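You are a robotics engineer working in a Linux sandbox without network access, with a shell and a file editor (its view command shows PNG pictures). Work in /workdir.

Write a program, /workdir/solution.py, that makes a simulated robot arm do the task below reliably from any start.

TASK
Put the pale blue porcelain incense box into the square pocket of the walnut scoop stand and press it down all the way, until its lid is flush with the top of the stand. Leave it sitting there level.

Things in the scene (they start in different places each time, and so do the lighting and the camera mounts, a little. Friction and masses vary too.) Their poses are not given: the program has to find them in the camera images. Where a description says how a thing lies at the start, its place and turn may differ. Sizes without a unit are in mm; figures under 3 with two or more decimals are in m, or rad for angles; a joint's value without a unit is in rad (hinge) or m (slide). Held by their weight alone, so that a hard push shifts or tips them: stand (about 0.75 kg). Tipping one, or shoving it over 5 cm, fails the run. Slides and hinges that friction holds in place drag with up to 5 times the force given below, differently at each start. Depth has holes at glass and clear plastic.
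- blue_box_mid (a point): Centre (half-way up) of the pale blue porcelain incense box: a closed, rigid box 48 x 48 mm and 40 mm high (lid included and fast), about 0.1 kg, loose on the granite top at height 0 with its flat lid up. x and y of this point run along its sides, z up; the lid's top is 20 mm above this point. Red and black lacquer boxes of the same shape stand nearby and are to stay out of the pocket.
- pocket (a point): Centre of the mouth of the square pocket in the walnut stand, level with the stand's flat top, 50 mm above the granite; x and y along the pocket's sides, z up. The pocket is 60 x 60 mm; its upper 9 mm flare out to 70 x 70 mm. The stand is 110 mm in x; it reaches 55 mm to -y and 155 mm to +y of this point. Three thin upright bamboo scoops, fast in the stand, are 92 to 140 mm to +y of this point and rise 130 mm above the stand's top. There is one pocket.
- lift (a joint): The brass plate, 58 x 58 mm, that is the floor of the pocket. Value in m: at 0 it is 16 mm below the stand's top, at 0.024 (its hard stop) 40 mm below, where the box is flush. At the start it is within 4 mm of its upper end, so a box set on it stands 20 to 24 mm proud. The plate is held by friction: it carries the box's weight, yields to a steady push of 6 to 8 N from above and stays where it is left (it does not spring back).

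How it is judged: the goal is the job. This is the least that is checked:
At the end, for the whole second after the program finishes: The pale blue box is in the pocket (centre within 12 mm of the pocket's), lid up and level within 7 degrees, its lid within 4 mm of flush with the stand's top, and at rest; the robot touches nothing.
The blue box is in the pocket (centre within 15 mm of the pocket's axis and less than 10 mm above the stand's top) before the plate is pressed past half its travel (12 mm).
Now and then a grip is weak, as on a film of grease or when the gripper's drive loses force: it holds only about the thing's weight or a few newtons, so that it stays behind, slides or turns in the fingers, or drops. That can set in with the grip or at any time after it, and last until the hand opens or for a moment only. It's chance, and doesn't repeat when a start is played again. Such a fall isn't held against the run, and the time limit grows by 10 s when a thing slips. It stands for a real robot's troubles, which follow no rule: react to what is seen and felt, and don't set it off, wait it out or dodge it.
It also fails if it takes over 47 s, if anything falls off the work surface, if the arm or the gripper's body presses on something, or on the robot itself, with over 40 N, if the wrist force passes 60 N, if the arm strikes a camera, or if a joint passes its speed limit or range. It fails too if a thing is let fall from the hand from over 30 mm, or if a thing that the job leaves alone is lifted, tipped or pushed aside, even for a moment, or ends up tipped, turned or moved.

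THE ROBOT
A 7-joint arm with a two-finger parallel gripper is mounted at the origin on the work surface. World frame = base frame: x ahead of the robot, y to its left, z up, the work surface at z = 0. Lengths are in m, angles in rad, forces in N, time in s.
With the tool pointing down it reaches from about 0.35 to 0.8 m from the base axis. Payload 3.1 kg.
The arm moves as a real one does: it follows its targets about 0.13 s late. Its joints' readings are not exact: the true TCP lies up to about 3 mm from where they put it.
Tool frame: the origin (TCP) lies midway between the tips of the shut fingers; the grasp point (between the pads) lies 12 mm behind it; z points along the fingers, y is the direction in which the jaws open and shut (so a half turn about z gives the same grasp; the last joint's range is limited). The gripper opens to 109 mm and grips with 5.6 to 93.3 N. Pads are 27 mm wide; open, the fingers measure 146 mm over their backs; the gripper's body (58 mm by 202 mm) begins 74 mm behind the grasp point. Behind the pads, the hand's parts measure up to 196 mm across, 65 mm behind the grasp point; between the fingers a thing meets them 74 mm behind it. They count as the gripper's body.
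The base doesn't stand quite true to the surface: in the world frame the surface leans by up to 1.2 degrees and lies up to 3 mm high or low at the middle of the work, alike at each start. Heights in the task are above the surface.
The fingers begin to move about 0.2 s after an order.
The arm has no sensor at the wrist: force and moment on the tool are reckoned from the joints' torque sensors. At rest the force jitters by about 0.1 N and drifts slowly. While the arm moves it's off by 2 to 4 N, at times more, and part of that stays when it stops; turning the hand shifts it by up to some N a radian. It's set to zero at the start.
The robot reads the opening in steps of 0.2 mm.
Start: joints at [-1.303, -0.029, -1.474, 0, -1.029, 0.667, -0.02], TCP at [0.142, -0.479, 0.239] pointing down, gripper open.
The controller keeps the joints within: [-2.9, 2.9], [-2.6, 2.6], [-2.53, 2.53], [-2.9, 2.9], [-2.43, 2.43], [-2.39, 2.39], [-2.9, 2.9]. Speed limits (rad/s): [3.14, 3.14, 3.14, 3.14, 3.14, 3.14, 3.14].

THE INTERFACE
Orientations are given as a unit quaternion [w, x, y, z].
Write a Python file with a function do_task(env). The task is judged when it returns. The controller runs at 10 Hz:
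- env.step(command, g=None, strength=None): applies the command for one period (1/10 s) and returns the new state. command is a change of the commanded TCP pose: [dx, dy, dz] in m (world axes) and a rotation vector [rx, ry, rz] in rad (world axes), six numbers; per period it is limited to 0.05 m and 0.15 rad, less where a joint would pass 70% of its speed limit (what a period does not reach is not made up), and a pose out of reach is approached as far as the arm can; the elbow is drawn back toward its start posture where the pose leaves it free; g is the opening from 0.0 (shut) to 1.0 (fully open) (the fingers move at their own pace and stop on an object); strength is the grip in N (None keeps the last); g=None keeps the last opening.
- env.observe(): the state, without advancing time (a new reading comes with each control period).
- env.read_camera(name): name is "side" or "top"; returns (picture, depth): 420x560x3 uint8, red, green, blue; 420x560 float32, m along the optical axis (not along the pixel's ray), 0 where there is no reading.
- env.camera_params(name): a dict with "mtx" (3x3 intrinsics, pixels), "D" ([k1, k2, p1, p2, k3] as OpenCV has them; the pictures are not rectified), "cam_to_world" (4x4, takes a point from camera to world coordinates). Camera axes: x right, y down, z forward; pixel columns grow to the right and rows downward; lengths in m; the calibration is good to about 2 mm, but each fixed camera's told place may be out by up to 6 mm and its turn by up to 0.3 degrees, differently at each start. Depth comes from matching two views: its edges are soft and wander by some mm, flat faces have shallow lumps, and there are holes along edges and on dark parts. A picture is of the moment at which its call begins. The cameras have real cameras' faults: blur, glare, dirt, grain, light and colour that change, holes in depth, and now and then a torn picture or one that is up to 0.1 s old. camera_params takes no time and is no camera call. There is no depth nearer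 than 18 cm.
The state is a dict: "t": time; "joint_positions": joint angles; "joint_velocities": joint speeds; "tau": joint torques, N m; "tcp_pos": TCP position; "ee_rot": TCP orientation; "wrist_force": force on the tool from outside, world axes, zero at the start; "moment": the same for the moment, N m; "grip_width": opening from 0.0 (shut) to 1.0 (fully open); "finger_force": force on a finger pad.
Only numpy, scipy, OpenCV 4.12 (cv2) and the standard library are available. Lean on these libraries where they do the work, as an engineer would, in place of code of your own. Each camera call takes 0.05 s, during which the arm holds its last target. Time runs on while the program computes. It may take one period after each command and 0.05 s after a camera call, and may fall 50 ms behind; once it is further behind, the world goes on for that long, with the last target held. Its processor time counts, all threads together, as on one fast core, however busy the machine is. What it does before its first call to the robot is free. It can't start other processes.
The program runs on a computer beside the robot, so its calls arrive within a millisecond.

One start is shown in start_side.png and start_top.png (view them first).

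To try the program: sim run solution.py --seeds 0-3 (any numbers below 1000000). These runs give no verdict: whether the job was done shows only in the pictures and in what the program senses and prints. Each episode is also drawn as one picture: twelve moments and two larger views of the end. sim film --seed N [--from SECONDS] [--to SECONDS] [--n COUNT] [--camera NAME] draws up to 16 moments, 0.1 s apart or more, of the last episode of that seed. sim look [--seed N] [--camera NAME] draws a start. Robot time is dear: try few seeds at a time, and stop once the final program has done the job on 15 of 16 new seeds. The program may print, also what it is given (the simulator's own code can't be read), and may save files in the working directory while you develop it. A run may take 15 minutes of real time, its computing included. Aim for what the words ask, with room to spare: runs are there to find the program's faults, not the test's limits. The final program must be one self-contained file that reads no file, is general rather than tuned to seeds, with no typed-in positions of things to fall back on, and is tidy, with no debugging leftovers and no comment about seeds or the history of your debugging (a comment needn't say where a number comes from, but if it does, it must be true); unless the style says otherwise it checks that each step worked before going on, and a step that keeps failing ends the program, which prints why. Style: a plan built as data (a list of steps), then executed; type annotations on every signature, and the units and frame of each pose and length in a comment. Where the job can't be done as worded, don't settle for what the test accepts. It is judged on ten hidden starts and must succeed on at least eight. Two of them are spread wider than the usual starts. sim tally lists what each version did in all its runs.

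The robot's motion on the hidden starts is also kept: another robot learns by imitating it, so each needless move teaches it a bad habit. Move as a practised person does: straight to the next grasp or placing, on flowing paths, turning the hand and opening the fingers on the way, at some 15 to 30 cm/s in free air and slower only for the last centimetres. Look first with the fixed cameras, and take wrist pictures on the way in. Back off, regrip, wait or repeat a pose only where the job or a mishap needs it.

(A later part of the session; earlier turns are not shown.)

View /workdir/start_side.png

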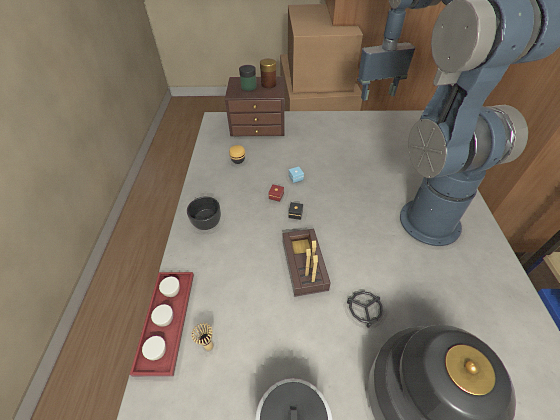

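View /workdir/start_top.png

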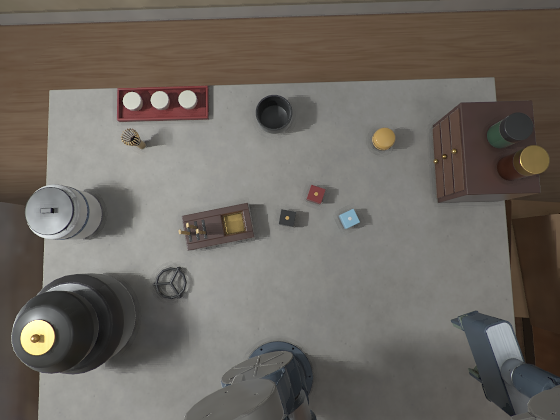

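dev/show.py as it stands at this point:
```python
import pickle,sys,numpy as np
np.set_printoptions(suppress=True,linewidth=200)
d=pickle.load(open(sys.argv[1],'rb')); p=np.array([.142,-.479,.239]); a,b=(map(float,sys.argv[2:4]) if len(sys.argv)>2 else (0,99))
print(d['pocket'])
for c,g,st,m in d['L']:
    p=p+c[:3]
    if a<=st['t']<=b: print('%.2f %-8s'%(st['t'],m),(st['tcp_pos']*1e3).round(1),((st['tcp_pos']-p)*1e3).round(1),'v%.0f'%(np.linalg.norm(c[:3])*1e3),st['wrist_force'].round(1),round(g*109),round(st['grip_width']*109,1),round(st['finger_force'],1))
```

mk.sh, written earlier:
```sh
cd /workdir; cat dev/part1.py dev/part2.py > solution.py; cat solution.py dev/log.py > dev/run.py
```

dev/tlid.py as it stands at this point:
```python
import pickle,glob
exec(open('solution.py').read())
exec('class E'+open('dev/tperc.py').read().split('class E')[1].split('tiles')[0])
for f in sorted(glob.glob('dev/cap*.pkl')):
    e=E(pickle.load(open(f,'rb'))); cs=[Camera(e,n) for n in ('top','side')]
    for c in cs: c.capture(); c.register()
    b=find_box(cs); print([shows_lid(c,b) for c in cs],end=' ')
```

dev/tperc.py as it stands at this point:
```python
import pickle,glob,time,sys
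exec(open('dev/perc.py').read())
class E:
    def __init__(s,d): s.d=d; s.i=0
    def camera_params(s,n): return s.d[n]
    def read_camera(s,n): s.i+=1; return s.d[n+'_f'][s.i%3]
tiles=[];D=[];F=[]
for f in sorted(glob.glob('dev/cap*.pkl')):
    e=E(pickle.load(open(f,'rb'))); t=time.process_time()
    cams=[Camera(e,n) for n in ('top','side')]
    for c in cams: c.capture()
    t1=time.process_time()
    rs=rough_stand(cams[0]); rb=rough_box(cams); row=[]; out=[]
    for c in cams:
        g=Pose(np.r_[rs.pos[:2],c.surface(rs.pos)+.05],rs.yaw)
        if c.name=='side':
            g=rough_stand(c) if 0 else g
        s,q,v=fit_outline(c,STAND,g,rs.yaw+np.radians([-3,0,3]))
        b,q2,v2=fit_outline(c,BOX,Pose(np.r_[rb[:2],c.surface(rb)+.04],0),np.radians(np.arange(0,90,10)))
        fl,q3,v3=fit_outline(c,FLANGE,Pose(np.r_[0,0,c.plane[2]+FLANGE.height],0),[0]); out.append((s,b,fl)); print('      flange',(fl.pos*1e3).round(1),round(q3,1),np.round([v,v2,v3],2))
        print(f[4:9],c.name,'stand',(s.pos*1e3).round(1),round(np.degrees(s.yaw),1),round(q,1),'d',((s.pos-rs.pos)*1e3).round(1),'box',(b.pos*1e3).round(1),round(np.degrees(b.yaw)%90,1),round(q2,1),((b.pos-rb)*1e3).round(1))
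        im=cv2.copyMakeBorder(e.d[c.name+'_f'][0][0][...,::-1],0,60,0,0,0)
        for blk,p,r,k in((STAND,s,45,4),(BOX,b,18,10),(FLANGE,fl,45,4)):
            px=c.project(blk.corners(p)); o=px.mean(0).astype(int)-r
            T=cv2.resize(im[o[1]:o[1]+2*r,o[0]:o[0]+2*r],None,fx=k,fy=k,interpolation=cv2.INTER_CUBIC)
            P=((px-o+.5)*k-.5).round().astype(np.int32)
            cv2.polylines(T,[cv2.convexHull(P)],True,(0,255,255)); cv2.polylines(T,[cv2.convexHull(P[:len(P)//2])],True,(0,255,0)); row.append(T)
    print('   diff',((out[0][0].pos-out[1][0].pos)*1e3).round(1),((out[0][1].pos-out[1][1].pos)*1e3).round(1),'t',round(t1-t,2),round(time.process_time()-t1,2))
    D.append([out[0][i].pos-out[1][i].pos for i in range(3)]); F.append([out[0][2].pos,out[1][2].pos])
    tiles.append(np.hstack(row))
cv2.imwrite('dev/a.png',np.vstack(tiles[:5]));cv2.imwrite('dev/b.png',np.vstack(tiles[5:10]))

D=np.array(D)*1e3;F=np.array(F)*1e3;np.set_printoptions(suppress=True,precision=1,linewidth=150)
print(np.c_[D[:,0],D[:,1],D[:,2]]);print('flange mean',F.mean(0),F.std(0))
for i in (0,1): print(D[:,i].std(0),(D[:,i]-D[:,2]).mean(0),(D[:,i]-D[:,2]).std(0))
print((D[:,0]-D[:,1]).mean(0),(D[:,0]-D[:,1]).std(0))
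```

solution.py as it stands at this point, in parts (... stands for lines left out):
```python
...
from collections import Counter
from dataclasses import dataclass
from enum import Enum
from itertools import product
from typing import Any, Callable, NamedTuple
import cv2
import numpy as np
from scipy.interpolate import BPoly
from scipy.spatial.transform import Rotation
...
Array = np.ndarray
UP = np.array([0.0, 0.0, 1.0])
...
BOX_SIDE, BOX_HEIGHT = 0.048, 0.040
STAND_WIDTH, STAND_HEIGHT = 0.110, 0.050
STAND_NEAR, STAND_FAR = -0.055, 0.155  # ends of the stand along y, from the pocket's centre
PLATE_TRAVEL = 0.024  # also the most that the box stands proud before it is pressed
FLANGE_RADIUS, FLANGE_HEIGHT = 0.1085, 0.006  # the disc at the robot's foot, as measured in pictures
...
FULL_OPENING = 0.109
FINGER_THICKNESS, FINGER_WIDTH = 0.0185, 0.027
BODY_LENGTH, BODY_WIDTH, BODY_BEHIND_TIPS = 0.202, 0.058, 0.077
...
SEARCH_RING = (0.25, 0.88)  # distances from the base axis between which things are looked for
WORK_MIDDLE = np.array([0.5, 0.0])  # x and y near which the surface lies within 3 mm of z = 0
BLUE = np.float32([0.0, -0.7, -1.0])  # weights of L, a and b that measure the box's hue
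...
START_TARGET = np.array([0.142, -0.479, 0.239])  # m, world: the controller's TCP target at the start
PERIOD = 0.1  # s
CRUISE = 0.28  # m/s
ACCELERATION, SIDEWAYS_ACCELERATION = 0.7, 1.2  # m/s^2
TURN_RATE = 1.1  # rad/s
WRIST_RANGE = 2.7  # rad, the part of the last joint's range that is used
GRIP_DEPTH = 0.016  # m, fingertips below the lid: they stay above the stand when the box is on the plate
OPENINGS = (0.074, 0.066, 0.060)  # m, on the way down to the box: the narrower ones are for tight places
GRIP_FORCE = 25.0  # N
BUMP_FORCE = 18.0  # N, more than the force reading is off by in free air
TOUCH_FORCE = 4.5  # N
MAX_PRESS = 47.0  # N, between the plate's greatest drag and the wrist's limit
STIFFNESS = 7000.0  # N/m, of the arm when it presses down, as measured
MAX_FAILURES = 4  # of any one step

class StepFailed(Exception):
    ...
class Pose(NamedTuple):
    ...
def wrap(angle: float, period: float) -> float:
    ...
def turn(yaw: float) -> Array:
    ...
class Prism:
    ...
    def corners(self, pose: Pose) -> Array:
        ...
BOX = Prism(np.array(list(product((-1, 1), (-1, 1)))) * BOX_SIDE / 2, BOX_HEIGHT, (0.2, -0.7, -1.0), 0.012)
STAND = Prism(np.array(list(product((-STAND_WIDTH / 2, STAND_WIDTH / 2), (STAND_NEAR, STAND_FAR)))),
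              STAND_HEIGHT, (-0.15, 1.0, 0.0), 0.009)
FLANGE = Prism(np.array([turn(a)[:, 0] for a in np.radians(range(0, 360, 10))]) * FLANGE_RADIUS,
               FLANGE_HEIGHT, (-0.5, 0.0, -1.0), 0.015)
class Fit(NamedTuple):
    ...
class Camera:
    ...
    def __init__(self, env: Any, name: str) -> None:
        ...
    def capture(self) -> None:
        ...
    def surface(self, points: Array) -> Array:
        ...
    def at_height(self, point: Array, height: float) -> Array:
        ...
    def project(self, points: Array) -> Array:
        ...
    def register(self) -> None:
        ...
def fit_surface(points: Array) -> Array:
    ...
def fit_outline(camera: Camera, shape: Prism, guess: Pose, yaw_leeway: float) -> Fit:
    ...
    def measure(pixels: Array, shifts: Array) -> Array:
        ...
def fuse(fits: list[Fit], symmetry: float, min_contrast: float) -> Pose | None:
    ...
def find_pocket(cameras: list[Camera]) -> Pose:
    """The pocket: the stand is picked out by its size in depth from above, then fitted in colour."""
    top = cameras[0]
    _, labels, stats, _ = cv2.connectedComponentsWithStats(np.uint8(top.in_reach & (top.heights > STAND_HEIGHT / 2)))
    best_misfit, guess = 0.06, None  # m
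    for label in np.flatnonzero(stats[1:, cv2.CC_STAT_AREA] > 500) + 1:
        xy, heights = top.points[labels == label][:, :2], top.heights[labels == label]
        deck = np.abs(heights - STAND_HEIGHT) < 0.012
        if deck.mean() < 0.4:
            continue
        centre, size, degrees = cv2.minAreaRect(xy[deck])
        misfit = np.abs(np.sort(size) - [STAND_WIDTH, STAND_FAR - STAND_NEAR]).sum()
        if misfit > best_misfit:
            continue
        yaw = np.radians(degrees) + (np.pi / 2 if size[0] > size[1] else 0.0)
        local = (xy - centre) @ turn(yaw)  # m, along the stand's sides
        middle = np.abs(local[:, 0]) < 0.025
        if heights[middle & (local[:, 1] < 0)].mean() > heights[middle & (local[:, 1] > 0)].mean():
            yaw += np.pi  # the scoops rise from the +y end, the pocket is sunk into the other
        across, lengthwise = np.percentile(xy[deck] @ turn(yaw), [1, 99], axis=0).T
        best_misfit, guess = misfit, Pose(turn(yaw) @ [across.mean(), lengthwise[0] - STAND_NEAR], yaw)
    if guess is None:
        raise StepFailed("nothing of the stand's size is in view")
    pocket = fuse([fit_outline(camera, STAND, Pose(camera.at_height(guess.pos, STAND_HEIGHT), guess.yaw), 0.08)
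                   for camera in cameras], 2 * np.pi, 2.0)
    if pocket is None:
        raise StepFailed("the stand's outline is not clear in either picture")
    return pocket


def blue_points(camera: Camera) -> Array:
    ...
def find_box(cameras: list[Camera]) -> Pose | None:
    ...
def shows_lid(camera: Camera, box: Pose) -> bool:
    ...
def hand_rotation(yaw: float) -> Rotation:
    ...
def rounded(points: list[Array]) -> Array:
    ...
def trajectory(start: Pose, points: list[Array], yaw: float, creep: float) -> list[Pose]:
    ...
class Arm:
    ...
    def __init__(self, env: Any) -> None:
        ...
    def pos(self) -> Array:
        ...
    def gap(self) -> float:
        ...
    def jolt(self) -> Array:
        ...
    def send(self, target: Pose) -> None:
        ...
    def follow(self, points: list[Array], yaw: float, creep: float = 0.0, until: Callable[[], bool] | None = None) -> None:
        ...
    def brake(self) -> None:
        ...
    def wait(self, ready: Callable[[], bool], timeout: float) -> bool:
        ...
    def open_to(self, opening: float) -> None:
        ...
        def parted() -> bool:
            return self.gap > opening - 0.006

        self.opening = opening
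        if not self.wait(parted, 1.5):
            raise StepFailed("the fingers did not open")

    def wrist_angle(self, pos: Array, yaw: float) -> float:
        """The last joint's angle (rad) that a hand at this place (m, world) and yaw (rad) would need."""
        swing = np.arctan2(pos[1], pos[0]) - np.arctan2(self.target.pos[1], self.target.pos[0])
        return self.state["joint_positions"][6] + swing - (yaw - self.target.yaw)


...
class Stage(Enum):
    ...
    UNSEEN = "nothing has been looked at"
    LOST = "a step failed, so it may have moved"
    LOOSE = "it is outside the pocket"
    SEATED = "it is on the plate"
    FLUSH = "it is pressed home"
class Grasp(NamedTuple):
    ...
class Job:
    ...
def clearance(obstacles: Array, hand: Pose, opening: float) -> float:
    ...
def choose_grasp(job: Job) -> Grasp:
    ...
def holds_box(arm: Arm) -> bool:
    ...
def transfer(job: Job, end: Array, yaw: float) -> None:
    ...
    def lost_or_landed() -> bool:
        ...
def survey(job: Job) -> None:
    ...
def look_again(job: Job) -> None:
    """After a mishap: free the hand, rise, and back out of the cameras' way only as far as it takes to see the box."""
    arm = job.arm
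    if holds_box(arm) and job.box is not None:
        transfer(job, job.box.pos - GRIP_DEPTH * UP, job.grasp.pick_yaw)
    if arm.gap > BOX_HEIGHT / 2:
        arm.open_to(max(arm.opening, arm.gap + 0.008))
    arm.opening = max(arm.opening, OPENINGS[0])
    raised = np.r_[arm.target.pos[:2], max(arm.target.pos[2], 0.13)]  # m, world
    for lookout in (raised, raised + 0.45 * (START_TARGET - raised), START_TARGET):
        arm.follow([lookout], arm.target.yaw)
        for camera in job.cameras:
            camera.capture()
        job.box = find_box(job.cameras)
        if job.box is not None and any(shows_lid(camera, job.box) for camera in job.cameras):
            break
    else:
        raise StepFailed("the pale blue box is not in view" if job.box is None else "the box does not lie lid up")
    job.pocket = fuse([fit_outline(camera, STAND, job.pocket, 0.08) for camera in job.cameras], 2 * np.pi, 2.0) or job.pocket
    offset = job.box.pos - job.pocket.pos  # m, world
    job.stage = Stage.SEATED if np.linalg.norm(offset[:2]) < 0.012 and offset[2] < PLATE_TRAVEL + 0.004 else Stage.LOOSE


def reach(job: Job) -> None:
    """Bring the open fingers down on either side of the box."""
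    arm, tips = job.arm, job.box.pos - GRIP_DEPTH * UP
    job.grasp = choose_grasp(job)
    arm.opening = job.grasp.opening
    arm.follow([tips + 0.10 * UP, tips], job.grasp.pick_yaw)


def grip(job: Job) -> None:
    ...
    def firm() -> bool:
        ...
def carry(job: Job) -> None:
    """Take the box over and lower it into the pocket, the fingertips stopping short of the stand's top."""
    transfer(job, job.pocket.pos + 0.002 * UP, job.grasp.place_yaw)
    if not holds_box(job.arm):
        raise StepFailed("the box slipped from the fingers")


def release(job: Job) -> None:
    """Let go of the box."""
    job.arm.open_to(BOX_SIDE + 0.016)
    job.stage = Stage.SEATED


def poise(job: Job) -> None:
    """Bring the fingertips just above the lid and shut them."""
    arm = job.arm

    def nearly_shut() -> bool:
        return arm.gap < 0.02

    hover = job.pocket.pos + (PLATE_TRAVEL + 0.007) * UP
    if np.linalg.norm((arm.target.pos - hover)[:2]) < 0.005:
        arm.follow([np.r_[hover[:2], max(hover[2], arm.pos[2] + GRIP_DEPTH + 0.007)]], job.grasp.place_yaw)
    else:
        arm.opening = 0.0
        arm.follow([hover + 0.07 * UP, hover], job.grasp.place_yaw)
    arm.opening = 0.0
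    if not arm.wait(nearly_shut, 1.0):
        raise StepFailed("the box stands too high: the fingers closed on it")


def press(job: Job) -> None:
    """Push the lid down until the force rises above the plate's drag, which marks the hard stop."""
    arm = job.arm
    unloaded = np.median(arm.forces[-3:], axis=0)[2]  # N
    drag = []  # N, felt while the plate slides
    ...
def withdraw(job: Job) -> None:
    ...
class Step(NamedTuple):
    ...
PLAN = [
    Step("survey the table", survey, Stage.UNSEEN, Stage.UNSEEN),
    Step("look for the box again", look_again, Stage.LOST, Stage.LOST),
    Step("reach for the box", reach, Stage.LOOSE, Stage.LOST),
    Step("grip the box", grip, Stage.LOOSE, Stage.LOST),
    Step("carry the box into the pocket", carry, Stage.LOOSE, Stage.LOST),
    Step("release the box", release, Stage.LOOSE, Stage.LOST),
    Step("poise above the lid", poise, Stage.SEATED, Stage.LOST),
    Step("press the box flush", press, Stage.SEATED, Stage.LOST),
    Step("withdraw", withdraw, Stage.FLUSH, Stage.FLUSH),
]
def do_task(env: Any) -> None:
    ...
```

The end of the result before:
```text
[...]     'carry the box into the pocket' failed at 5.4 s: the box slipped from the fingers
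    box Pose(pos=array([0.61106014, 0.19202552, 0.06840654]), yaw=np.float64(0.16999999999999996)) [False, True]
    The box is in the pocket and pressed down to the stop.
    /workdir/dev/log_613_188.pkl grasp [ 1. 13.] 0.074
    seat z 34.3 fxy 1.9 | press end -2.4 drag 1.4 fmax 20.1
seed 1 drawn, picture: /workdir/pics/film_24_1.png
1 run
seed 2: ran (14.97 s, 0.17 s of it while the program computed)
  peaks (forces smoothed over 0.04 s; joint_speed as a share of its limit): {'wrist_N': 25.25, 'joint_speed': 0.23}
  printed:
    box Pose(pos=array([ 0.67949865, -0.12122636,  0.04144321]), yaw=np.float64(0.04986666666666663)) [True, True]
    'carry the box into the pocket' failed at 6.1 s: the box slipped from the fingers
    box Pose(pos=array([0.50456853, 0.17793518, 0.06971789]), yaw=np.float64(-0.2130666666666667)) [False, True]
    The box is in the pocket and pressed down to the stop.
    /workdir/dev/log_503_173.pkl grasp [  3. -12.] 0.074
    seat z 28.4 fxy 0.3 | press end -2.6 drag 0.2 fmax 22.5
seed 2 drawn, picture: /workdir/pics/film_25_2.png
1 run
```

```bash
cd /workdir; sim film --seed 12 --from 4.8 --to 10.5 --n 16 --camera side; python dev/show.py dev/log_604_245.pkl 4.8 11; python dev/show.py dev/log_613_188.pkl 4.8 11; sim tally
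```

View /workdir/pics/film_23_12.png

```text
picture: /workdir/pics/part_1_12.png
(array([0.60440605, 0.24528267, 0.04824976]), np.float64(6.133758562737863))
4.85 carry    [549.8 131.1  99.1] [-16.3 -31.8   0.2] v28 [-2.6 -0.6 -1. ] 0 47.7 25.0
4.95 carry    [562.1 156.   98.4] [-16.1 -31.4   1.1] v27 [-2.3  0.8  0.6] 56 47.7 25.0
5.05 carry    [574.1 180.5  96.8] [-13.8 -26.6   2. ] v22 [-1.1  0.8  0.7] 56 47.7 25.0
5.15 carry    [584.2 201.5  93.9] [-11.  -20.2   2.5] v17 [-1.1  2.5  0.6] 0 54.5 0.0
5.25 carry    [591.4 217.4  90. ] [ -7.4 -11.6   0.3] v8 [-1.   2.2  0.6] 0 55.9 0.0
5.35 carry    [595.1 226.5  86.9] [-5.6 -6.3 -1.9] v4 [-1.7  1.6 -0.7] 0 43.5 0.0
5.45 look_again [598.2 230.5  86.9] [-2.4 -2.3 -1.9] v0 [-1.8  0.8 -0.3] 52 24.3 0.0
5.55 look_again [600.  231.3  88.2] [-0.6 -1.4 -0.6] v0 [-2.   0.3  0.3] 52 5.5 0.0
5.65 look_again [600.3 231.5  88.5] [-0.3 -1.3 -0.3] v0 [-1.8  0.5 -0.4] 52 17.9 0.0
5.75 look_again [600.1 231.5  88.3] [-0.5 -1.2 -0.5] v0 [-1.8  0.4 -0.5] 52 37.1 0.0
5.85 look_again [600.4 231.8  88.7] [-0.2 -1.  -0.1] v0 [-1.8  0.3 -0.3] 52 49.5 0.0
5.95 look_again [600.7 231.8  89. ] [ 0.1 -1.  -4.9] v5 [-1.9  0.1 -0.6] 74 51.3 0.0
6.05 look_again [599.9 231.8  91.1] [ -0.7  -0.9 -14. ] v11 [-0.6  1.2 -1.8] 74 51.6 0.0
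6.15 look_again [599.  231.6 100.2] [ -1.6  -1.2 -17.2] v12 [-1.8  0.4 -0.8] 74 63.9 0.0
6.25 look_again [601.7 232.7 114.8] [  1.1  -0.1 -10.4] v8 [-2.  -0.1  0.1] 74 72.7 0.0
6.35 look_again [603.  233.3 125.5] [ 2.4  0.5 -4.5] v5 [-1.1 -0.   0.1] 74 73.8 0.0
6.75 reach    [600.4 232.4 129.6] [ 0.2  2.4 -4.3] v5 [ 0.3 -0.4  0.2] 74 74.0 0.0
6.85 reach    [598.1 230.8 130.9] [ -1.4   6.9 -11.7] v11 [-0.3  1.1 -1.6] 74 74.0 0.0
6.95 reach    [598.  225.3 138.8] [ -0.5   9.1 -14.1] v13 [ 0.5  1.4 -0.4] 74 74.0 0.0
7.05 reach    [598.8 218.  150.3] [ 1.3  8.4 -5.2] v7 [-0.1  1.7  0.9] 74 74.0 0.0
7.15 reach    [600.8 211.5 157.9] [ 3.8  5.8 10.6] v9 [-0.6  0.3  2.1] 74 74.0 0.0
7.25 reach    [599.9 206.7 152. ] [ 3.1  2.6 19.8] v15 [-0.6  0.7  3.3] 74 74.0 0.0
7.35 reach    [596.4 203.6 136.3] [-0.4 -0.3 24.7] v21 [-3.2 -0.2  2.1] 74 74.0 0.0
7.45 reach    [596.8 203.2 117.8] [-0.  -0.7 23.5] v17 [-1.3 -0.3  1.4] 74 74.0 0.0
7.55 reach    [595.1 202.7  98.1] [-1.7 -1.2 15.4] v12 [-1.4  0.1 -0.8] 74 74.0 0.0
7.65 reach    [594.6 202.5  83.8] [-2.2 -1.4  8.6] v7 [-2.1 -0.  -0.3] 74 74.0 0.0
7.75 reach    [596.  203.   76.3] [-0.9 -0.9  5.7] v5 [-2.2  0.2 -0.1] 74 74.0 0.0
7.85 grip     [597.  203.3  72.1] [ 0.2 -0.6  1.5] v0 [-1.4  0.2  0.4] 0 74.0 0.0
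7.95 grip     [596.6 203.2  70.6] [-0.2 -0.7 -0. ] v0 [-1.8 -0.4  0.3] 0 74.0 0.0
8.05 grip     [597.6 203.5  71.2] [ 0.8 -0.4  0.6] v0 [-1.3 -0.2  1.5] 0 61.7 0.0
8.15 grip     [597.3 203.4  70.9] [ 0.5 -0.5  0.3] v0 [-2.  -0.4  0.3] 0 47.9 24.9
8.25 carry    [597.5 203.5  70.9] [ 0.7 -0.4 -4.9] v5 [-1.2 -0.3  0.4] 0 47.9 24.8
8.35 carry    [595.7 202.9  71.8] [ -1.2  -1.1 -15.4] v11 [-1.5 -0.2 -2.7] 0 47.9 24.8
8.45 carry    [594.2 202.5  81. ] [ -3.7  -7.3 -16.3] v12 [-2.8 -1.2 -2.4] 0 47.9 24.8
8.55 carry    [599.9 208.4  95.6] [ -0.8 -16.2  -4.9] v15 [-1.7  0.1  0.2] 0 47.9 24.8
8.65 carry    [603.5 221.4 103.6] [  0.4 -16.5   7.2] v14 [-2.   0.7  1.6] 0 47.9 24.8
8.75 carry    [605.5 235.5 100.9] [ 1.4 -8.2 13.5] v11 [-1.2  2.1  0.8] 0 47.9 24.8
8.85 carry    [604.7 243.1  91.5] [ 0.3 -2.  12.4] v8 [-3.2  1.4  0.1] 0 47.9 24.8
8.95 carry    [603.8 245.1  81.9] [-0.6 -0.2  9.2] v6 [-2.5  2.  -0.5] 0 47.9 24.8
9.05 carry    [604.8 245.   75.1] [ 0.4 -0.3  7.2] v5 [-2.2  1.5  0.5] 0 47.9 24.8
9.15 carry    [604.3 245.2  69.4] [-0.1 -0.1  5.4] v4 [-1.7  1.7  1.2] 0 47.9 24.8
9.25 carry    [604.4 245.   65.2] [ 0.  -0.3  4. ] v3 [-0.9 -0.   1.3] 0 47.9 24.8
9.35 carry    [604.4 245.2  62. ] [ 0.  -0.1  3. ] v2 [-1.4  0.6  1.4] 0 47.9 24.8
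9.45 carry    [604.4 245.1  59.5] [ 0.  -0.2  2.3] v2 [-1.4 -0.3  0.7] 0 47.9 24.8
9.55 carry    [604.4 245.1  57.4] [-0.  -0.2  2. ] v2 [-1.3 -0.6  1. ] 0 47.9 24.8
9.65 carry    [604.5 245.1  55.6] [ 0.  -0.2  1.9] v2 [-1.5 -0.2  1. ] 0 47.9 24.8
9.75 carry    [604.4 245.1  53.8] [ 0.  -0.2  1.8] v2 [-1.9  0.   1. ] 0 47.9 24.8
9.85 carry    [604.8 245.2  53.6] [ 0.4 -0.1  3.3] v2 [-4.2 -1.2 11.8] 0 47.9 24.9
9.95 release  [605.2 245.3  52.7] [0.8 0.1 2.4] v0 [-4.1 -0.8 12. ] 64 47.9 24.9
10.05 release  [605.2 245.4  51.8] [0.8 0.1 1.6] v0 [-3.4 -0.3 11.1] 64 47.9 24.9
10.15 release  [604.8 245.2  50.1] [ 0.4 -0.  -0.2] v0 [-1.8  0.6  0.4] 64 59.4 0.0
10.25 poise    [604.4 245.   49.4] [-0.  -0.2 -6.1] v5 [-1.3  0.9  0.3] 64 63.5 0.0
10.35 poise    [603.1 244.5  51.2] [ -1.3  -0.8 -14.9] v11 [-1.3  1.  -1.4] 64 63.9 0.0
10.45 poise    [602.1 244.   60.2] [ -2.3  -1.3 -14. ] v8 [-2.6  0.3 -1.1] 64 63.9 0.0
10.55 poise    [606.3 245.6  72.9] [ 1.9  0.3 -6.3] v5 [-1.6  0.3  1.3] 64 63.9 0.0
10.65 poise    [606.5 245.7  79.5] [2.1 0.4 0.2] v0 [-1.6  0.7  0.8] 0 63.9 0.0
10.75 poise    [605.1 245.2  79.4] [ 0.7 -0.1  0.2] v0 [-1.7  0.2  0.6] 0 63.9 0.0
10.85 poise    [604.1 244.8  79. ] [-0.3 -0.5 -0.3] v0 [-2.4 -0.5  0.4] 0 51.6 0.0
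10.95 poise    [604.8 245.   79.7] [ 0.4 -0.3  0.5] v0 [-2.2 -0.5  1.1] 0 32.3 0.0
(array([0.6134607 , 0.18893332, 0.04840188]), np.float64(0.2233010456563181))
4.88 carry    [584.3 100.7 101.7] [-11.1 -32.5   2.4] v27 [ 0.7 -0.3 -0.3] 0 47.7 25.0
4.97 carry    [593.  126.6 100. ] [ -9.5 -27.4   3.5] v22 [ 0.8  0.2 -1.6] 0 47.7 25.0
5.08 carry    [600.1 148.9  96.9] [ -7.6 -20.6   4.1] v17 [ 0.3  1.2 -1.4] 56 47.7 25.0
5.17 carry    [605.3 165.9  92.9] [ -6.2 -14.7   4.9] v13 [ 0.4  2.2 -0.1] 56 47.7 25.0
5.28 carry    [610.  177.9  88.5] [-3.8 -9.5  6.8] v10 [1.1 2.5 1. ] 0 54.5 0.0
5.38 carry    [612.8 185.   82.7] [-2.1 -5.7  4.2] v5 [0.8 1.8 1.1] 0 55.9 0.0
5.47 look_again [612.9 188.4  77.7] [-2.  -2.3 -0.8] v0 [0.  0.8 0.5] 64 43.5 0.0
5.58 look_again [613.6 189.1  77.2] [-1.3 -1.6 -1.3] v0 [-0.3  0.3  1. ] 64 24.3 0.0
5.67 look_again [615.2 189.5  78.6] [ 0.3 -1.2  0.1] v0 [-0.4  0.8  1.3] 64 36.9 0.0
5.78 look_again [614.8 189.4  78.2] [-0.1 -1.3 -0.3] v0 [-1.   0.4  0.9] 64 55.9 0.0
5.88 look_again [615.  189.5  78.5] [ 0.1 -1.2 -0. ] v0 [-0.9  0.2  1.1] 64 63.0 0.0
5.97 look_again [614.9 190.   78.5] [ 0.  -0.7 -4.6] v5 [-1.5  0.5  0.8] 74 63.7 0.0
6.08 look_again [614.2 190.   80.3] [ -0.7  -0.7 -12.8] v10 [-0.3  0.7 -0.3] 74 63.9 0.0
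6.17 look_again [613.5 189.9  89. ] [ -1.4  -0.8 -18.5] v14 [-1.5  0.6 -1.3] 74 72.0 0.0
6.28 look_again [615.3 190.4 104. ] [  0.4  -0.3 -14.5] v11 [-1.6  0.9 -0.8] 74 73.8 0.0
6.38 look_again [617.4 191.  118. ] [ 2.5  0.4 -7.5] v7 [-1.   0.7  0.3] 74 74.0 0.0
6.47 look_again [616.5 190.8 125.3] [ 1.6  0.1 -4.7] v5 [ 0.3  1.1 -0.2] 74 74.0 0.0
6.88 poise    [614.4 190.2 129.3] [-0.1  0.1 -6. ] v5 [ 1.6  1.7 -0.5] 74 74.0 0.0
6.97 poise    [612.6 189.7 131.9] [ -1.3   0.3 -11.3] v8 [ 1.5  1.6 -1.1] 74 74.0 0.0
7.08 poise    [613.1 189.8 140.2] [-0.3  0.9 -8.1] v5 [ 0.8  0.  -0.6] 74 74.0 0.0
7.17 poise    [614.9 189.9 148.2] [ 1.4  1.  -0.1] v0 [0.  0.4 0.6] 0 74.0 0.0
7.28 poise    [614.7 189.4 149.5] [1.2 0.5 1.3] v0 [0.4 0.2 0.3] 0 74.0 0.0
7.38 poise    [613.1 188.8 148.3] [-0.3 -0.2  0. ] v0 [-0.6 -0.1 -0.1] 0 61.7 0.0
7.47 poise    [614.  188.9 149.3] [ 0.6 -0.1  1. ] v0 [-0.6  0.4  0.7] 0 42.4 0.0
7.58 poise    [613.3 188.6 148.4] [-0.1 -0.3  0.1] v0 [-0.9  0.4  0.3] 0 22.5 0.0
7.67 poise    [613.4 188.6 148.2] [-0.1 -0.4 -0.1] v0 [-0.6  0.5  0.5] 0 4.4 0.0
7.78 press    [613.3 188.5 148. ] [-0.2 -0.4  2.2] v3 [-0.3  0.6  1. ] 0 0.5 0.0
7.88 press    [612.7 188.3 146.3] [-0.7 -0.6  3. ] v3 [-0.2  0.3  0.9] 0 0.5 0.0
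7.97 press    [612.6 188.3 143.1] [-0.8 -0.6  2.3] v3 [ 0.5 -0.3  1. ] 0 0.5 0.0
8.07 press    [612.7 188.3 140.4] [-0.7 -0.6  2.1] v3 [0.3 0.3 1.6] 0 0.5 0.0
8.18 press    [613.1 188.4 138.2] [-0.3 -0.5  2.4] v2 [0.7 0.3 1.9] 0 0.5 0.0
8.28 press    [613.3 188.5 135.8] [-0.2 -0.5  2.5] v2 [-0.1  0.3  1.6] 0 0.5 0.0
8.38 press    [613.3 188.5 133.3] [-0.2 -0.4  2.5] v2 [-0.  -0.1  1.9] 0 0.5 0.0
8.47 press    [613.3 188.5 130.9] [-0.2 -0.4  2.5] v2 [-0.1  0.4  1.5] 0 0.5 0.0
8.57 press    [613.3 188.5 128.4] [-0.1 -0.4  2.5] v2 [-0.3  0.2  1.4] 0 0.5 0.0
8.68 press    [613.4 188.5 126. ] [-0.1 -0.4  2.5] v2 [-0.5  0.3  1.5] 0 0.5 0.0
8.78 press    [613.4 188.5 123.5] [-0.1 -0.4  2.5] v2 [-0.3  1.   1.1] 0 0.5 0.0
8.88 press    [613.4 188.5 121. ] [-0.1 -0.4  2.5] v2 [-0.7  0.8  1.8] 0 0.5 0.0
8.97 press    [613.4 188.5 118.5] [-0.1 -0.4  2.5] v2 [-0.9  1.2  1.1] 0 0.5 0.0
9.07 press    [613.3 188.5 116. ] [-0.1 -0.4  2.5] v2 [-0.2  0.4  0.8] 0 0.5 0.0
9.18 press    [613.4 188.5 113.5] [-0.1 -0.4  2.5] v3 [ 0.1 -0.1  1.4] 0 0.5 0.0
9.28 press    [613.4 188.5 111. ] [-0.  -0.4  2.6] v2 [-0.3  0.8  0.8] 0 0.5 0.0
9.38 press    [613.4 188.5 108.5] [-0.1 -0.4  2.5] v3 [-0.3  0.6  1.3] 0 0.5 0.0
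9.47 press    [613.4 188.5 106. ] [-0.1 -0.4  2.5] v2 [0.2 0.5 1. ] 0 0.5 0.0
9.57 press    [613.4 188.6 103.5] [-0.1 -0.4  2.5] v3 [0.3 1.  1.4] 0 0.5 0.0
9.68 press    [613.4 188.5 101.1] [-0.1 -0.4  2.5] v2 [0.6 1.1 1.4] 0 0.5 0.0
9.78 press    [613.4 188.5  98.5] [-0.1 -0.4  2.5] v2 [-0.5  1.1  1.9] 0 0.5 0.0
9.88 press    [613.4 188.5  96.1] [-0.1 -0.4  2.5] v2 [-0.8  0.9  1.2] 0 0.5 0.0
9.97 press    [613.4 188.5  93.6] [-0.1 -0.4  2.5] v2 [-1.   0.6  0.6] 0 0.5 0.0
10.07 press    [613.4 188.5  91.1] [-0.  -0.4  2.6] v3 [-0.3  0.4  1. ] 0 0.5 0.0
10.18 press    [613.4 188.5  88.6] [-0.1 -0.4  2.5] v3 [0.4 0.3 1.2] 0 0.5 0.0
10.28 press    [613.4 188.5  86.1] [-0.1 -0.4  2.5] v2 [0.3 0.  0.6] 0 0.5 0.0
10.38 press    [613.4 188.5  83.6] [-0.1 -0.4  2.6] v3 [0.5 0.1 0.9] 0 0.5 0.0
10.47 press    [613.4 188.5  81.1] [-0.1 -0.4  2.5] v3 [0.9 0.7 1.3] 0 0.5 0.0
10.57 press    [613.4 188.5  78.6] [-0.1 -0.4  2.5] v2 [0.8 0.9 0.9] 0 0.5 0.0
10.68 press    [613.4 188.5  76.1] [-0.1 -0.4  2.5] v3 [0.9 0.7 0.7] 0 0.5 0.0
10.78 press    [613.4 188.5  73.6] [-0.  -0.4  2.6] v3 [1.  0.3 0.9] 0 0.5 0.0
10.88 press    [613.4 188.5  71.1] [-0.1 -0.4  2.6] v3 [1.9 0.8 0.9] 0 0.5 0.0
10.97 press    [613.4 188.5  68.6] [-0.1 -0.4  2.5] v3 [1.6 0.9 0.8] 0 0.5 0.0
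version 1, dev/probe.py: 4 runs, on seeds 0-3; peak wrist force 0 N, highest fall 0 mm, largest shift of a thing to be left alone 0 mm
version 2, dev/probe.py: 6 runs, on seeds 11-13,18-20; peak wrist force 0 N, highest fall 0 mm, largest shift of a thing to be left alone 0 mm
version 3, dev/run.py: 1 runs, on seeds 0; peak wrist force 39 N, highest fall 0 mm, largest shift of a thing to be left alone 0 mm
version 4, dev/run.py: 10 runs, on seeds 1-2,11-13,16-20; peak wrist force 28 N, highest fall 0 mm, largest shift of a thing to be left alone 0 mm
version 5, dev/inj.py: 1 runs, on seeds 18; peak wrist force 23 N, highest fall 63 mm, largest shift of a thing to be left alone 0 mm
version 6, dev/inj.py: 1 runs, on seeds 12; peak wrist force 28 N, highest fall 13 mm, largest shift of a thing to be left alone 0 mm
version 7, dev/inj.py: 1 runs, on seeds 1; peak wrist force 22 N, highest fall 14 mm, largest shift of a thing to be left alone 0 mm
version 8, dev/inj.py: 1 runs, on seeds 2; peak wrist force 25 N, highest fall 21 mm, largest shift of a thing to be left alone 0 mm
The program as it stands hasn't run.
```

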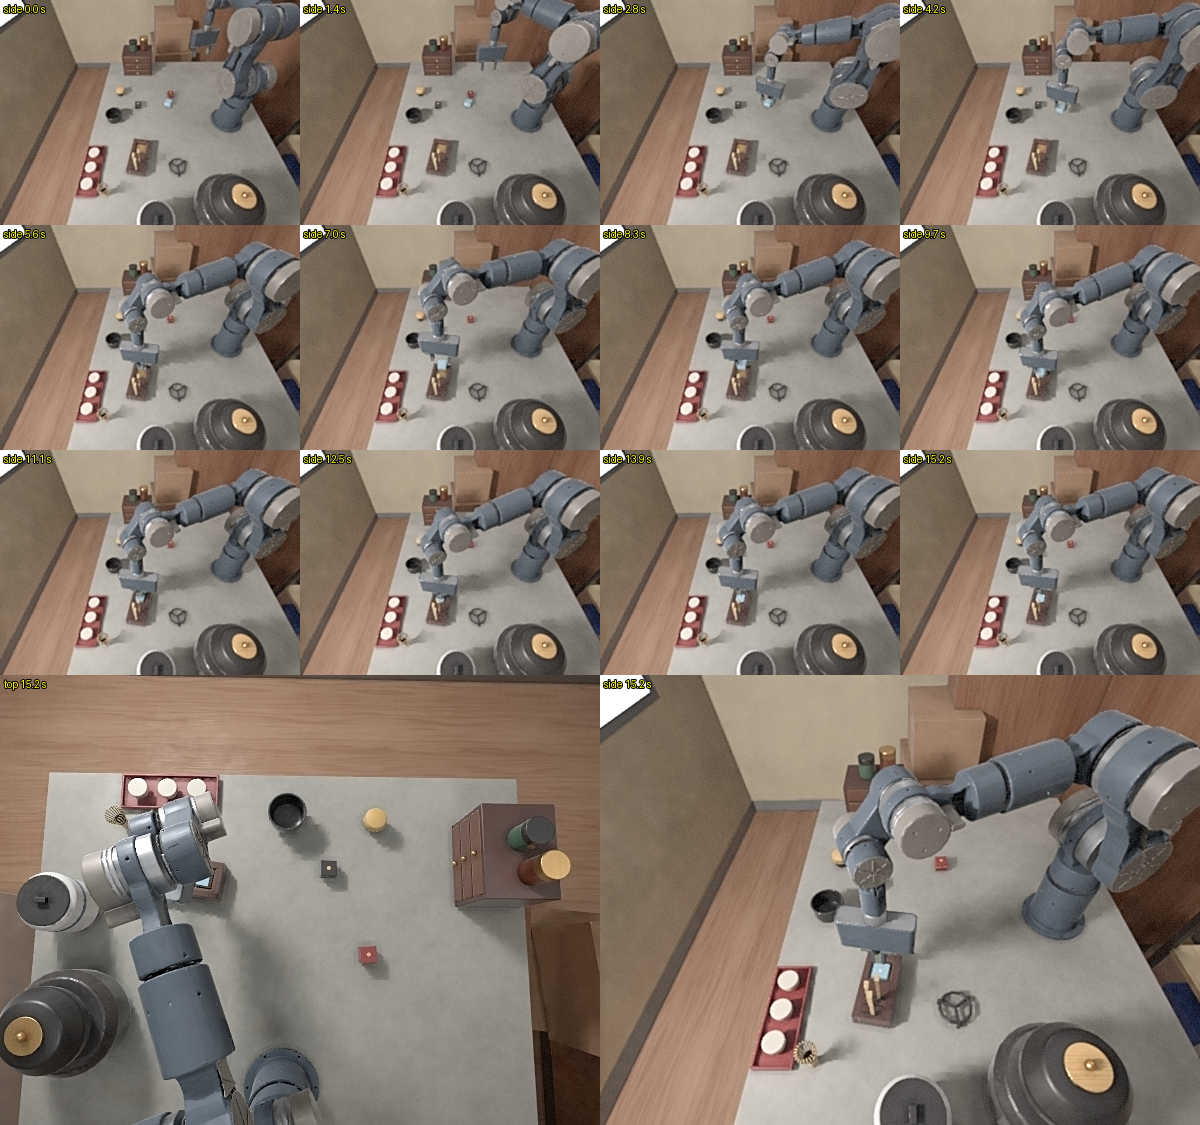

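```bash
cd /workdir; python - <<'E'
s=open('dev/part2.py').read()
s=s.replace('''    if arm.gap > BOX_HEIGHT / 2:
        arm.open_to(max(arm.opening, arm.gap + 0.008))''','''    if arm.gap > BOX_HEIGHT / 2 and arm.state["finger_force"] > 1.0:
        arm.open_to(min(arm.gap + 0.016, FULL_OPENING))''')
s=s.replace("arm.follow([tips + 0.10 * UP, tips], job.grasp.pick_yaw)","arm.follow([arm.above(tips), tips], job.grasp.pick_yaw)")
s=s.replace('''    def wrist_angle(''','''    def above(self, pos: Array) -> Array:
        """The point (m, world) from which to come down on this one; no higher than the hand, if it is high enough."""
        return pos + np.clip(self.target.pos[2] - pos[2], 0.05, 0.10) * UP

    def wrist_angle(''')
a=s.index('def release'); b=s.index('def press')
s=s[:a]+'''def release(job: Job) -> None:
    """Let go of the box and draw the fingertips up past its lid."""
    arm = job.arm
    arm.open_to(BOX_SIDE + 0.016)
    arm.follow([np.r_[arm.target.pos[:2], job.pocket.pos[2] + HOVER]], arm.target.yaw)
    job.stage = Stage.SEATED


def poise(job: Job) -> None:
    """Shut the fingers just above the lid."""
    arm = job.arm

    def nearly_shut() -> bool:
        return arm.gap < 0.02

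    hover = job.pocket.pos + HOVER * UP  # m, world
    arm.opening = 0.0
    if np.linalg.norm(arm.target.pos - hover) > 0.003:
        arm.follow([arm.above(hover), hover], job.grasp.place_yaw)
    if not arm.wait(nearly_shut, 1.0):
        raise StepFailed("the box stands too high: the fingers closed on it")


'''+s[b:]
open('dev/part2.py','w').write(s)
s=open('dev/part1.py').read()
s=s.replace("GRIP_FORCE = 25.0","HOVER = PLATE_TRAVEL + 0.007  # m, fingertips above the stand's top while they shut over the lid\nGRIP_FORCE = 25.0")
s=s.replace('''    _, labels, stats, _ = cv2.connectedComponentsWithStats(np.uint8(top.in_reach & (top.heights > STAND_HEIGHT / 2)))
''','''    raised = np.uint8(top.in_reach & (top.heights > STAND_HEIGHT / 2) | ~top.has_depth)
    bulky = cv2.morphologyEx(raised, cv2.MORPH_OPEN, cv2.getStructuringElement(cv2.MORPH_ELLIPSE, (19, 19)))
    _, labels, stats, _ = cv2.connectedComponentsWithStats(bulky)
''').replace('''        xy, heights = top.points[labels == label][:, :2], top.heights[labels == label]
        deck = np.abs(heights - STAND_HEIGHT) < 0.012
        if deck.mean() < 0.4:
''','''        patch = (labels == label) & top.has_depth
        xy, heights = top.points[patch][:, :2], top.heights[patch]
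        deck = np.abs(heights - STAND_HEIGHT) < 0.012
        if deck.sum() < 500:
''')
open('dev/part1.py','w').write(s)
E
sh dev/mk.sh
cat > dev/tall.py <<'E'
import pickle,glob,time,sys
exec(open('solution.py').read())
exec('class E'+open('dev/tperc.py').read().split('class E')[1].split('tiles')[0])
np.set_printoptions(suppress=True,precision=1,linewidth=200)
_f=fuse;_fo=fit_outline;O=[]
def fuse(fits,a,b):
    O.append('d %s %.1f c %s'%((fits[0].pose.pos-fits[1].pose.pos)[:2]*1e3,np.degrees(wrap(fits[0].pose.yaw-fits[1].pose.yaw,a)),np.array([f[1] for f in fits])))
    return _f(fits,a,b)
def fit_outline(c,s,g,y):
    r=_fo(c,s,g,y)
    if s is FLANGE: O.append('fl %.1f'%r.contrast)
    if s is STAND and c.name=='top': O.append('guess %s %.1f'%((r.pose.pos-g.pos)[:2]*1e3,np.degrees(r.pose.yaw-g.yaw)))
    return r
for f in sorted(glob.glob('dev/cap*.pkl')+glob.glob('dev/log_*.pkl')):
    d=pickle.load(open(f,'rb'))
    if 'F' in d: d=dict(d['par'],top_f=[x[2] for x in d['F'][:3]],side_f=[x[2] for x in d['F'][3:6]])
    e=E(d); cs=[Camera(e,n) for n in ('top','side')]; O.clear()
    job=Job(None,cs); survey(job); t=cs[0]
    dark=(t.lab[...,0]<-15)[150:290,250:420]
    print(f[4:15],' | '.join(O),'holes %.2f'%(~t.has_depth[150:290,250:420][dark]).mean())
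E
python dev/tall.py
cat > dev/tpress.py <<'E'
exec(open('solution.py').read())
class Sim:
    def __init__(s,fr,k,proud,zerr,bias): s.fr,s.k,s.stop,s.lid,s.bias=fr,k,zerr,zerr+proud,bias; s.c=[HOVER]*200; s.peak=0; s.t=0; s.F=0; s.z=HOVER
    def observe(s): return dict(t=s.t,ee_rot=[0,1,0,0],tcp_pos=[.5,0,s.z],wrist_force=[0,0,s.F+(s.bias if s.t else 0)+np.random.randn()*.3])
    def step(s,c,g=None,strength=None):
        for i in range(100):
            s.c.append(s.c[-1]+c[2]/100); u=s.c[-130]
            s.lid=max(s.stop,min(s.lid,u+s.fr/s.k)); s.F=max(0,s.k*(s.lid-u)); s.z=max(u,s.lid); s.peak=max(s.peak,s.F)
        s.t+=.1; return s.observe()
for fr,k,bias in product((6,15,25,33,40),(5000,7000,10000),(-3,3)):
    R=[]
    for proud,ze in product((.017,.024),(-.004,.002)):
        e=Sim(fr,k,proud,ze,bias); a=Arm(e); a.target=Pose(np.array([.5,0,HOVER]),0); j=Job(a,[],pocket=Pose(np.array([.5,0,0]),0))
        try: press(j); ok=''
        except StepFailed as x: ok=str(x)
        t=e.t; e.step(np.zeros(3)); e.step(np.zeros(3)); R.append('%.0fN %.1fs left%.1f %s'%(e.peak,t,(e.lid-e.stop)*1e3,ok))
    print(fr,k,bias,R)
E
python dev/tpress.py
```

```text
cap0_74178. fl 7.1 | fl 10.7 | guess [-1.8 -2.8] -1.2 | d [2.1 0.7] -0.2 c [4.9 6.4] | d [ 1.5 -1.9] -0.8 c [13.4 15.8] holes 0.00
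cap1_51587. fl 8.7 | fl 12.7 | guess [ 0.4 -3.5] 1.4 | d [ 3.8 -0.4] -0.7 c [3.8 6.3] | d [ 4.3 -4.3] -0.1 c [16.  14.3] holes 0.01
cap2_13097. fl 8.8 | fl 13.5 | guess [ 0.8 -1.4] 0.6 | d [-0.   0.7] -0.0 c [6.4 9. ] | d [0.9 0.2] -1.6 c [15.9 13. ] holes 0.00
cap3_89543. fl 6.0 | fl 8.3 | guess [-0.1 -4.2] -0.6 | d [1.1 1.7] -0.3 c [4.6 6.7] | d [3.  1.7] 0.8 c [14.1 13.6] holes 0.00
cap4_46141. fl 7.1 | fl 11.1 | guess [-0.4 -7.2] 1.7 | d [-1.8 -2.7] -0.3 c [3.3 6.1] | d [-0.   0.7] -0.9 c [17.5 14.3] holes 0.00
cap5_73660. fl 9.4 | fl 10.6 | guess [ 0.8 -0.6] -0.5 | d [ 1.1 -6.6] -0.5 c [5.5 7. ] | d [-1.1 -2.3] -1.6 c [17.1 12.8] holes 0.00
cap6_219.pk fl 7.3 | fl 12.4 | guess [ 0.6 -3.8] 1.1 | d [3.5 2.7] -0.2 c [3.1 9.5] | d [ 1.5 -2.5] -1.4 c [ 5.3 15.3] holes 0.00
cap7_35651. fl 7.0 | fl 10.6 | guess [-2.  -4.5] -1.2 | d [-1.  -0.9] 0.1 c [6.2 6.8] | d [-2.6 -0.5] 0.0 c [16.2 13.9] holes 0.00
cap8_92443. fl 8.4 | fl 12.0 | guess [ 1.1 -2.7] 3.5 | d [-1.6 -1.8] 0.0 c [6.1 7.8] | d [-1.5  0.9] -1.6 c [ 9.7 12.3] holes 0.00
cap9_86783. fl 7.2 | fl 11.1 | guess [ 0.8 -6.3] 2.3 | d [0.4 1. ] 0.0 c [5.1 7.1] | d [0.7 0.8] 1.6 c [18.8 14.3] holes 0.00
log_414_126 fl 7.0 | fl 10.6 | guess [-2.  -4.5] -1.2 | d [-1.  -0.6] 0.0 c [6.2 6.8] | d [-2.4 -0.2] 1.6 c [16.2 13.9] holes 0.00
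log_476_201 fl 7.1 | fl 11.2 | guess [-0.4 -7.2] 1.7 | d [-1.1 -2.1] -0.2 c [3.3 6.1] | d [-0.2  0.7] -0.1 c [17.5 14.2] holes 0.00
log_485_245 fl 7.3 | fl 13.2 | guess [ 0.6 -3.8] 1.1 | d [3.5 2.5] -0.2 c [3.1 9.4] | d [ 1.5 -2.5] -0.8 c [ 5.3 13.9] holes 0.00
log_503_173 fl 7.1 | fl 10.7 | guess [-1.8 -2.8] -1.2 | d [2.  0.8] -0.1 c [4.9 6.4] | d [ 0.9 -1.9] -0.8 c [13.4 15.9] holes 0.00
log_504_174 fl 7.1 | fl 10.7 | guess [-1.8 -2.8] -1.2 | d [2.  0.7] -0.1 c [4.9 6.4] | d [ 1.1 -2.2] -0.8 c [13.4 15.8] holes 0.00
log_511_37. fl 8.0 | fl 12.2 | guess [ 0.8 -5.5] -0.1 | d [ 2.1 -3.2] -0.2 c [5.  6.9] | d [ 1.1 -2.4] 0.8 c [16.6 16. ] holes 0.00
log_526_89. fl 7.2 | fl 11.3 | guess [ 0.8 -6.3] 2.3 | d [0.3 1. ] -0.1 c [5.1 7.1] | d [0.4 0.9] 0.8 c [18.8 14.3] holes 0.00
log_569_212 fl 8.4 | fl 12.1 | guess [ 1.1 -2.7] 3.5 | d [-1.7 -2.1] -0.1 c [6.1 7.9] | d [-1.7  1.1] -0.8 c [ 9.7 12.3] holes 0.00
log_570_214 fl 8.4 | fl 12.3 | guess [ 1.1 -2.7] 3.5 | d [-2. -2.] -0.1 c [6.1 7.8] | d [-2.1  1.3] -0.8 c [ 9.7 12.3] holes 0.00
log_591_128 fl 9.1 | fl 11.5 | guess [-1.3 -2.3] -1.1 | d [8.8 0.3] -0.1 c [4.7 5.2] | d [ 4.3 -8.3] 0.8 c [11.1 13. ] holes 0.00
log_604_241 fl 9.4 | fl 10.5 | guess [ 0.8 -0.6] -0.5 | d [ 1.1 -6.9] -0.5 c [5.5 7. ] | d [-1.3 -2.6] 0.0 c [17.1 12.6] holes 0.00
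log_604_245 fl 9.4 | fl 10.5 | guess [ 0.8 -0.6] -0.5 | d [ 0.8 -6.9] -0.5 c [5.5 7. ] | d [-1.3 -2.6] -1.6 c [17.1 12.9] holes 0.00
log_613_188 fl 6.0 | fl 8.3 | guess [-0.1 -4.2] -0.6 | d [1.3 1.6] -0.4 c [4.6 6.6] | d [3.2 1.1] 1.6 c [14.1 13.5] holes 0.00
log_614_188 fl 6.0 | fl 8.4 | guess [-0.1 -4.2] -0.6 | d [1.3 1.4] -0.4 c [4.6 6.8] | d [3.2 1.3] 1.6 c [14.1 13.3] holes 0.00
6 5000 -3 ['53N 3.1s left0.0 ', '54N 2.3s left0.0 ', '54N 3.2s left0.0 ', '54N 2.3s left0.0 ']
6 5000 3 ['23N 2.2s left0.0 ', '25N 1.7s left0.0 ', '25N 2.3s left0.0 ', '23N 1.7s left0.0 ']
6 7000 -3 ['53N 2.6s left0.0 ', '56N 2.0s left0.0 ', '55N 2.8s left0.0 ', '56N 2.0s left0.0 ']
6 7000 3 ['30N 2.2s left0.0 ', '27N 1.6s left0.0 ', '28N 2.2s left0.0 ', '31N 1.7s left0.0 ']
6 10000 -3 ['60N 2.3s left0.0 ', '61N 1.8s left0.0 ', '58N 2.4s left0.0 ', '60N 1.8s left0.0 ']
6 10000 3 ['30N 2.1s left0.0 ', '37N 1.6s left0.0 ', '38N 2.2s left0.0 ', '33N 1.6s left0.0 ']
15 5000 -3 ['36N 2.3s left0.0 ', '32N 1.7s left0.0 ', '32N 2.3s left0.0 ', '32N 1.8s left0.0 ']
15 5000 3 ['32N 2.4s left0.0 ', '32N 1.9s left0.0 ', '35N 2.6s left0.0 ', '32N 2.0s left0.0 ']
15 7000 -3 ['40N 2.2s left0.0 ', '41N 1.7s left0.0 ', '40N 2.3s left0.0 ', '34N 1.7s left0.0 ']
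15 7000 3 ['34N 2.3s left0.0 ', '40N 1.9s left0.0 ', '40N 2.5s left0.0 ', '40N 2.0s left0.0 ']
15 10000 -3 ['44N 2.1s left0.0 ', '46N 1.6s left0.0 ', '42N 2.2s left0.0 ', '44N 1.7s left0.0 ']
15 10000 3 ['46N 2.3s left0.0 ', '43N 1.8s left0.0 ', '42N 2.4s left0.0 ', '43N 1.9s left0.0 ']
25 5000 -3 ['43N 2.5s left0.0 ', '43N 2.1s left0.0 ', '44N 2.7s left0.0 ', '44N 2.3s left0.0 ']
25 5000 3 ['41N 2.8s left0.0 ', '39N 2.4s left0.0 ', '38N 3.0s left0.0 ', '42N 2.7s left0.0 ']
25 7000 -3 ['49N 2.4s left0.0 ', '44N 1.9s left0.0 ', '48N 2.6s left0.0 ', '50N 2.2s left0.0 ']
25 7000 3 ['41N 2.6s left0.0 ', '44N 2.3s left0.0 ', '46N 2.9s left0.0 ', '44N 2.6s left0.0 ']
25 10000 -3 ['56N 2.3s left0.0 ', '58N 1.9s left0.0 ', '54N 2.5s left0.0 ', '54N 2.1s left0.0 ']
25 10000 3 ['49N 2.5s left0.0 ', '52N 2.2s left0.0 ', '51N 2.9s left0.0 ', '49N 2.4s left0.0 ']
33 5000 -3 ['45N 2.8s left0.0 ', '48N 2.5s left0.0 ', '46N 3.2s left0.0 ', '48N 2.9s left0.0 ']
33 5000 3 ['46N 4.8s left0.0 ', '47N 3.3s left0.0 ', '46N 5.4s left0.0 ', '47N 3.9s left0.0 ']
33 7000 -3 ['50N 2.6s left0.0 ', '54N 2.4s left0.0 ', '48N 3.1s left0.0 ', '55N 2.8s left0.0 ']
33 7000 3 ['46N 4.4s left0.0 ', '49N 3.1s left0.0 ', '47N 5.1s left0.0 ', '49N 3.6s left0.0 ']
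33 10000 -3 ['55N 2.5s left0.0 ', '56N 2.2s left0.0 ', '53N 2.9s left0.0 ', '54N 2.6s left0.0 ']
33 10000 3 ['48N 4.2s left0.0 ', '55N 2.8s left0.0 ', '47N 4.7s left0.0 ', '55N 3.5s left0.0 ']
40 5000 -3 ['53N 4.8s left0.0 ', '53N 3.3s left0.0 ', '53N 5.6s left0.0 ', '54N 4.1s left0.0 ']
40 5000 3 ['46N 5.7s left0.0 ', '48N 4.5s left0.0 ', '47N 6.7s left0.0 ', '48N 5.5s left0.0 ']
40 7000 -3 ['54N 4.4s left0.0 ', '55N 3.1s left0.0 ', '54N 5.2s left0.0 ', '57N 3.8s left0.0 ']
40 7000 3 ['49N 5.4s left0.0 ', '48N 4.4s left0.0 ', '48N 6.5s left0.0 ', '50N 5.5s left0.0 ']
40 10000 -3 ['54N 4.1s left0.0 ', '60N 2.9s left0.0 ', '55N 4.8s left0.0 ', '59N 3.4s left0.0 ']
40 10000 3 ['50N 5.0s left0.0 ', '52N 4.2s left0.0 ', '49N 6.3s left0.0 ', '52N 5.5s left0.0 ']
```

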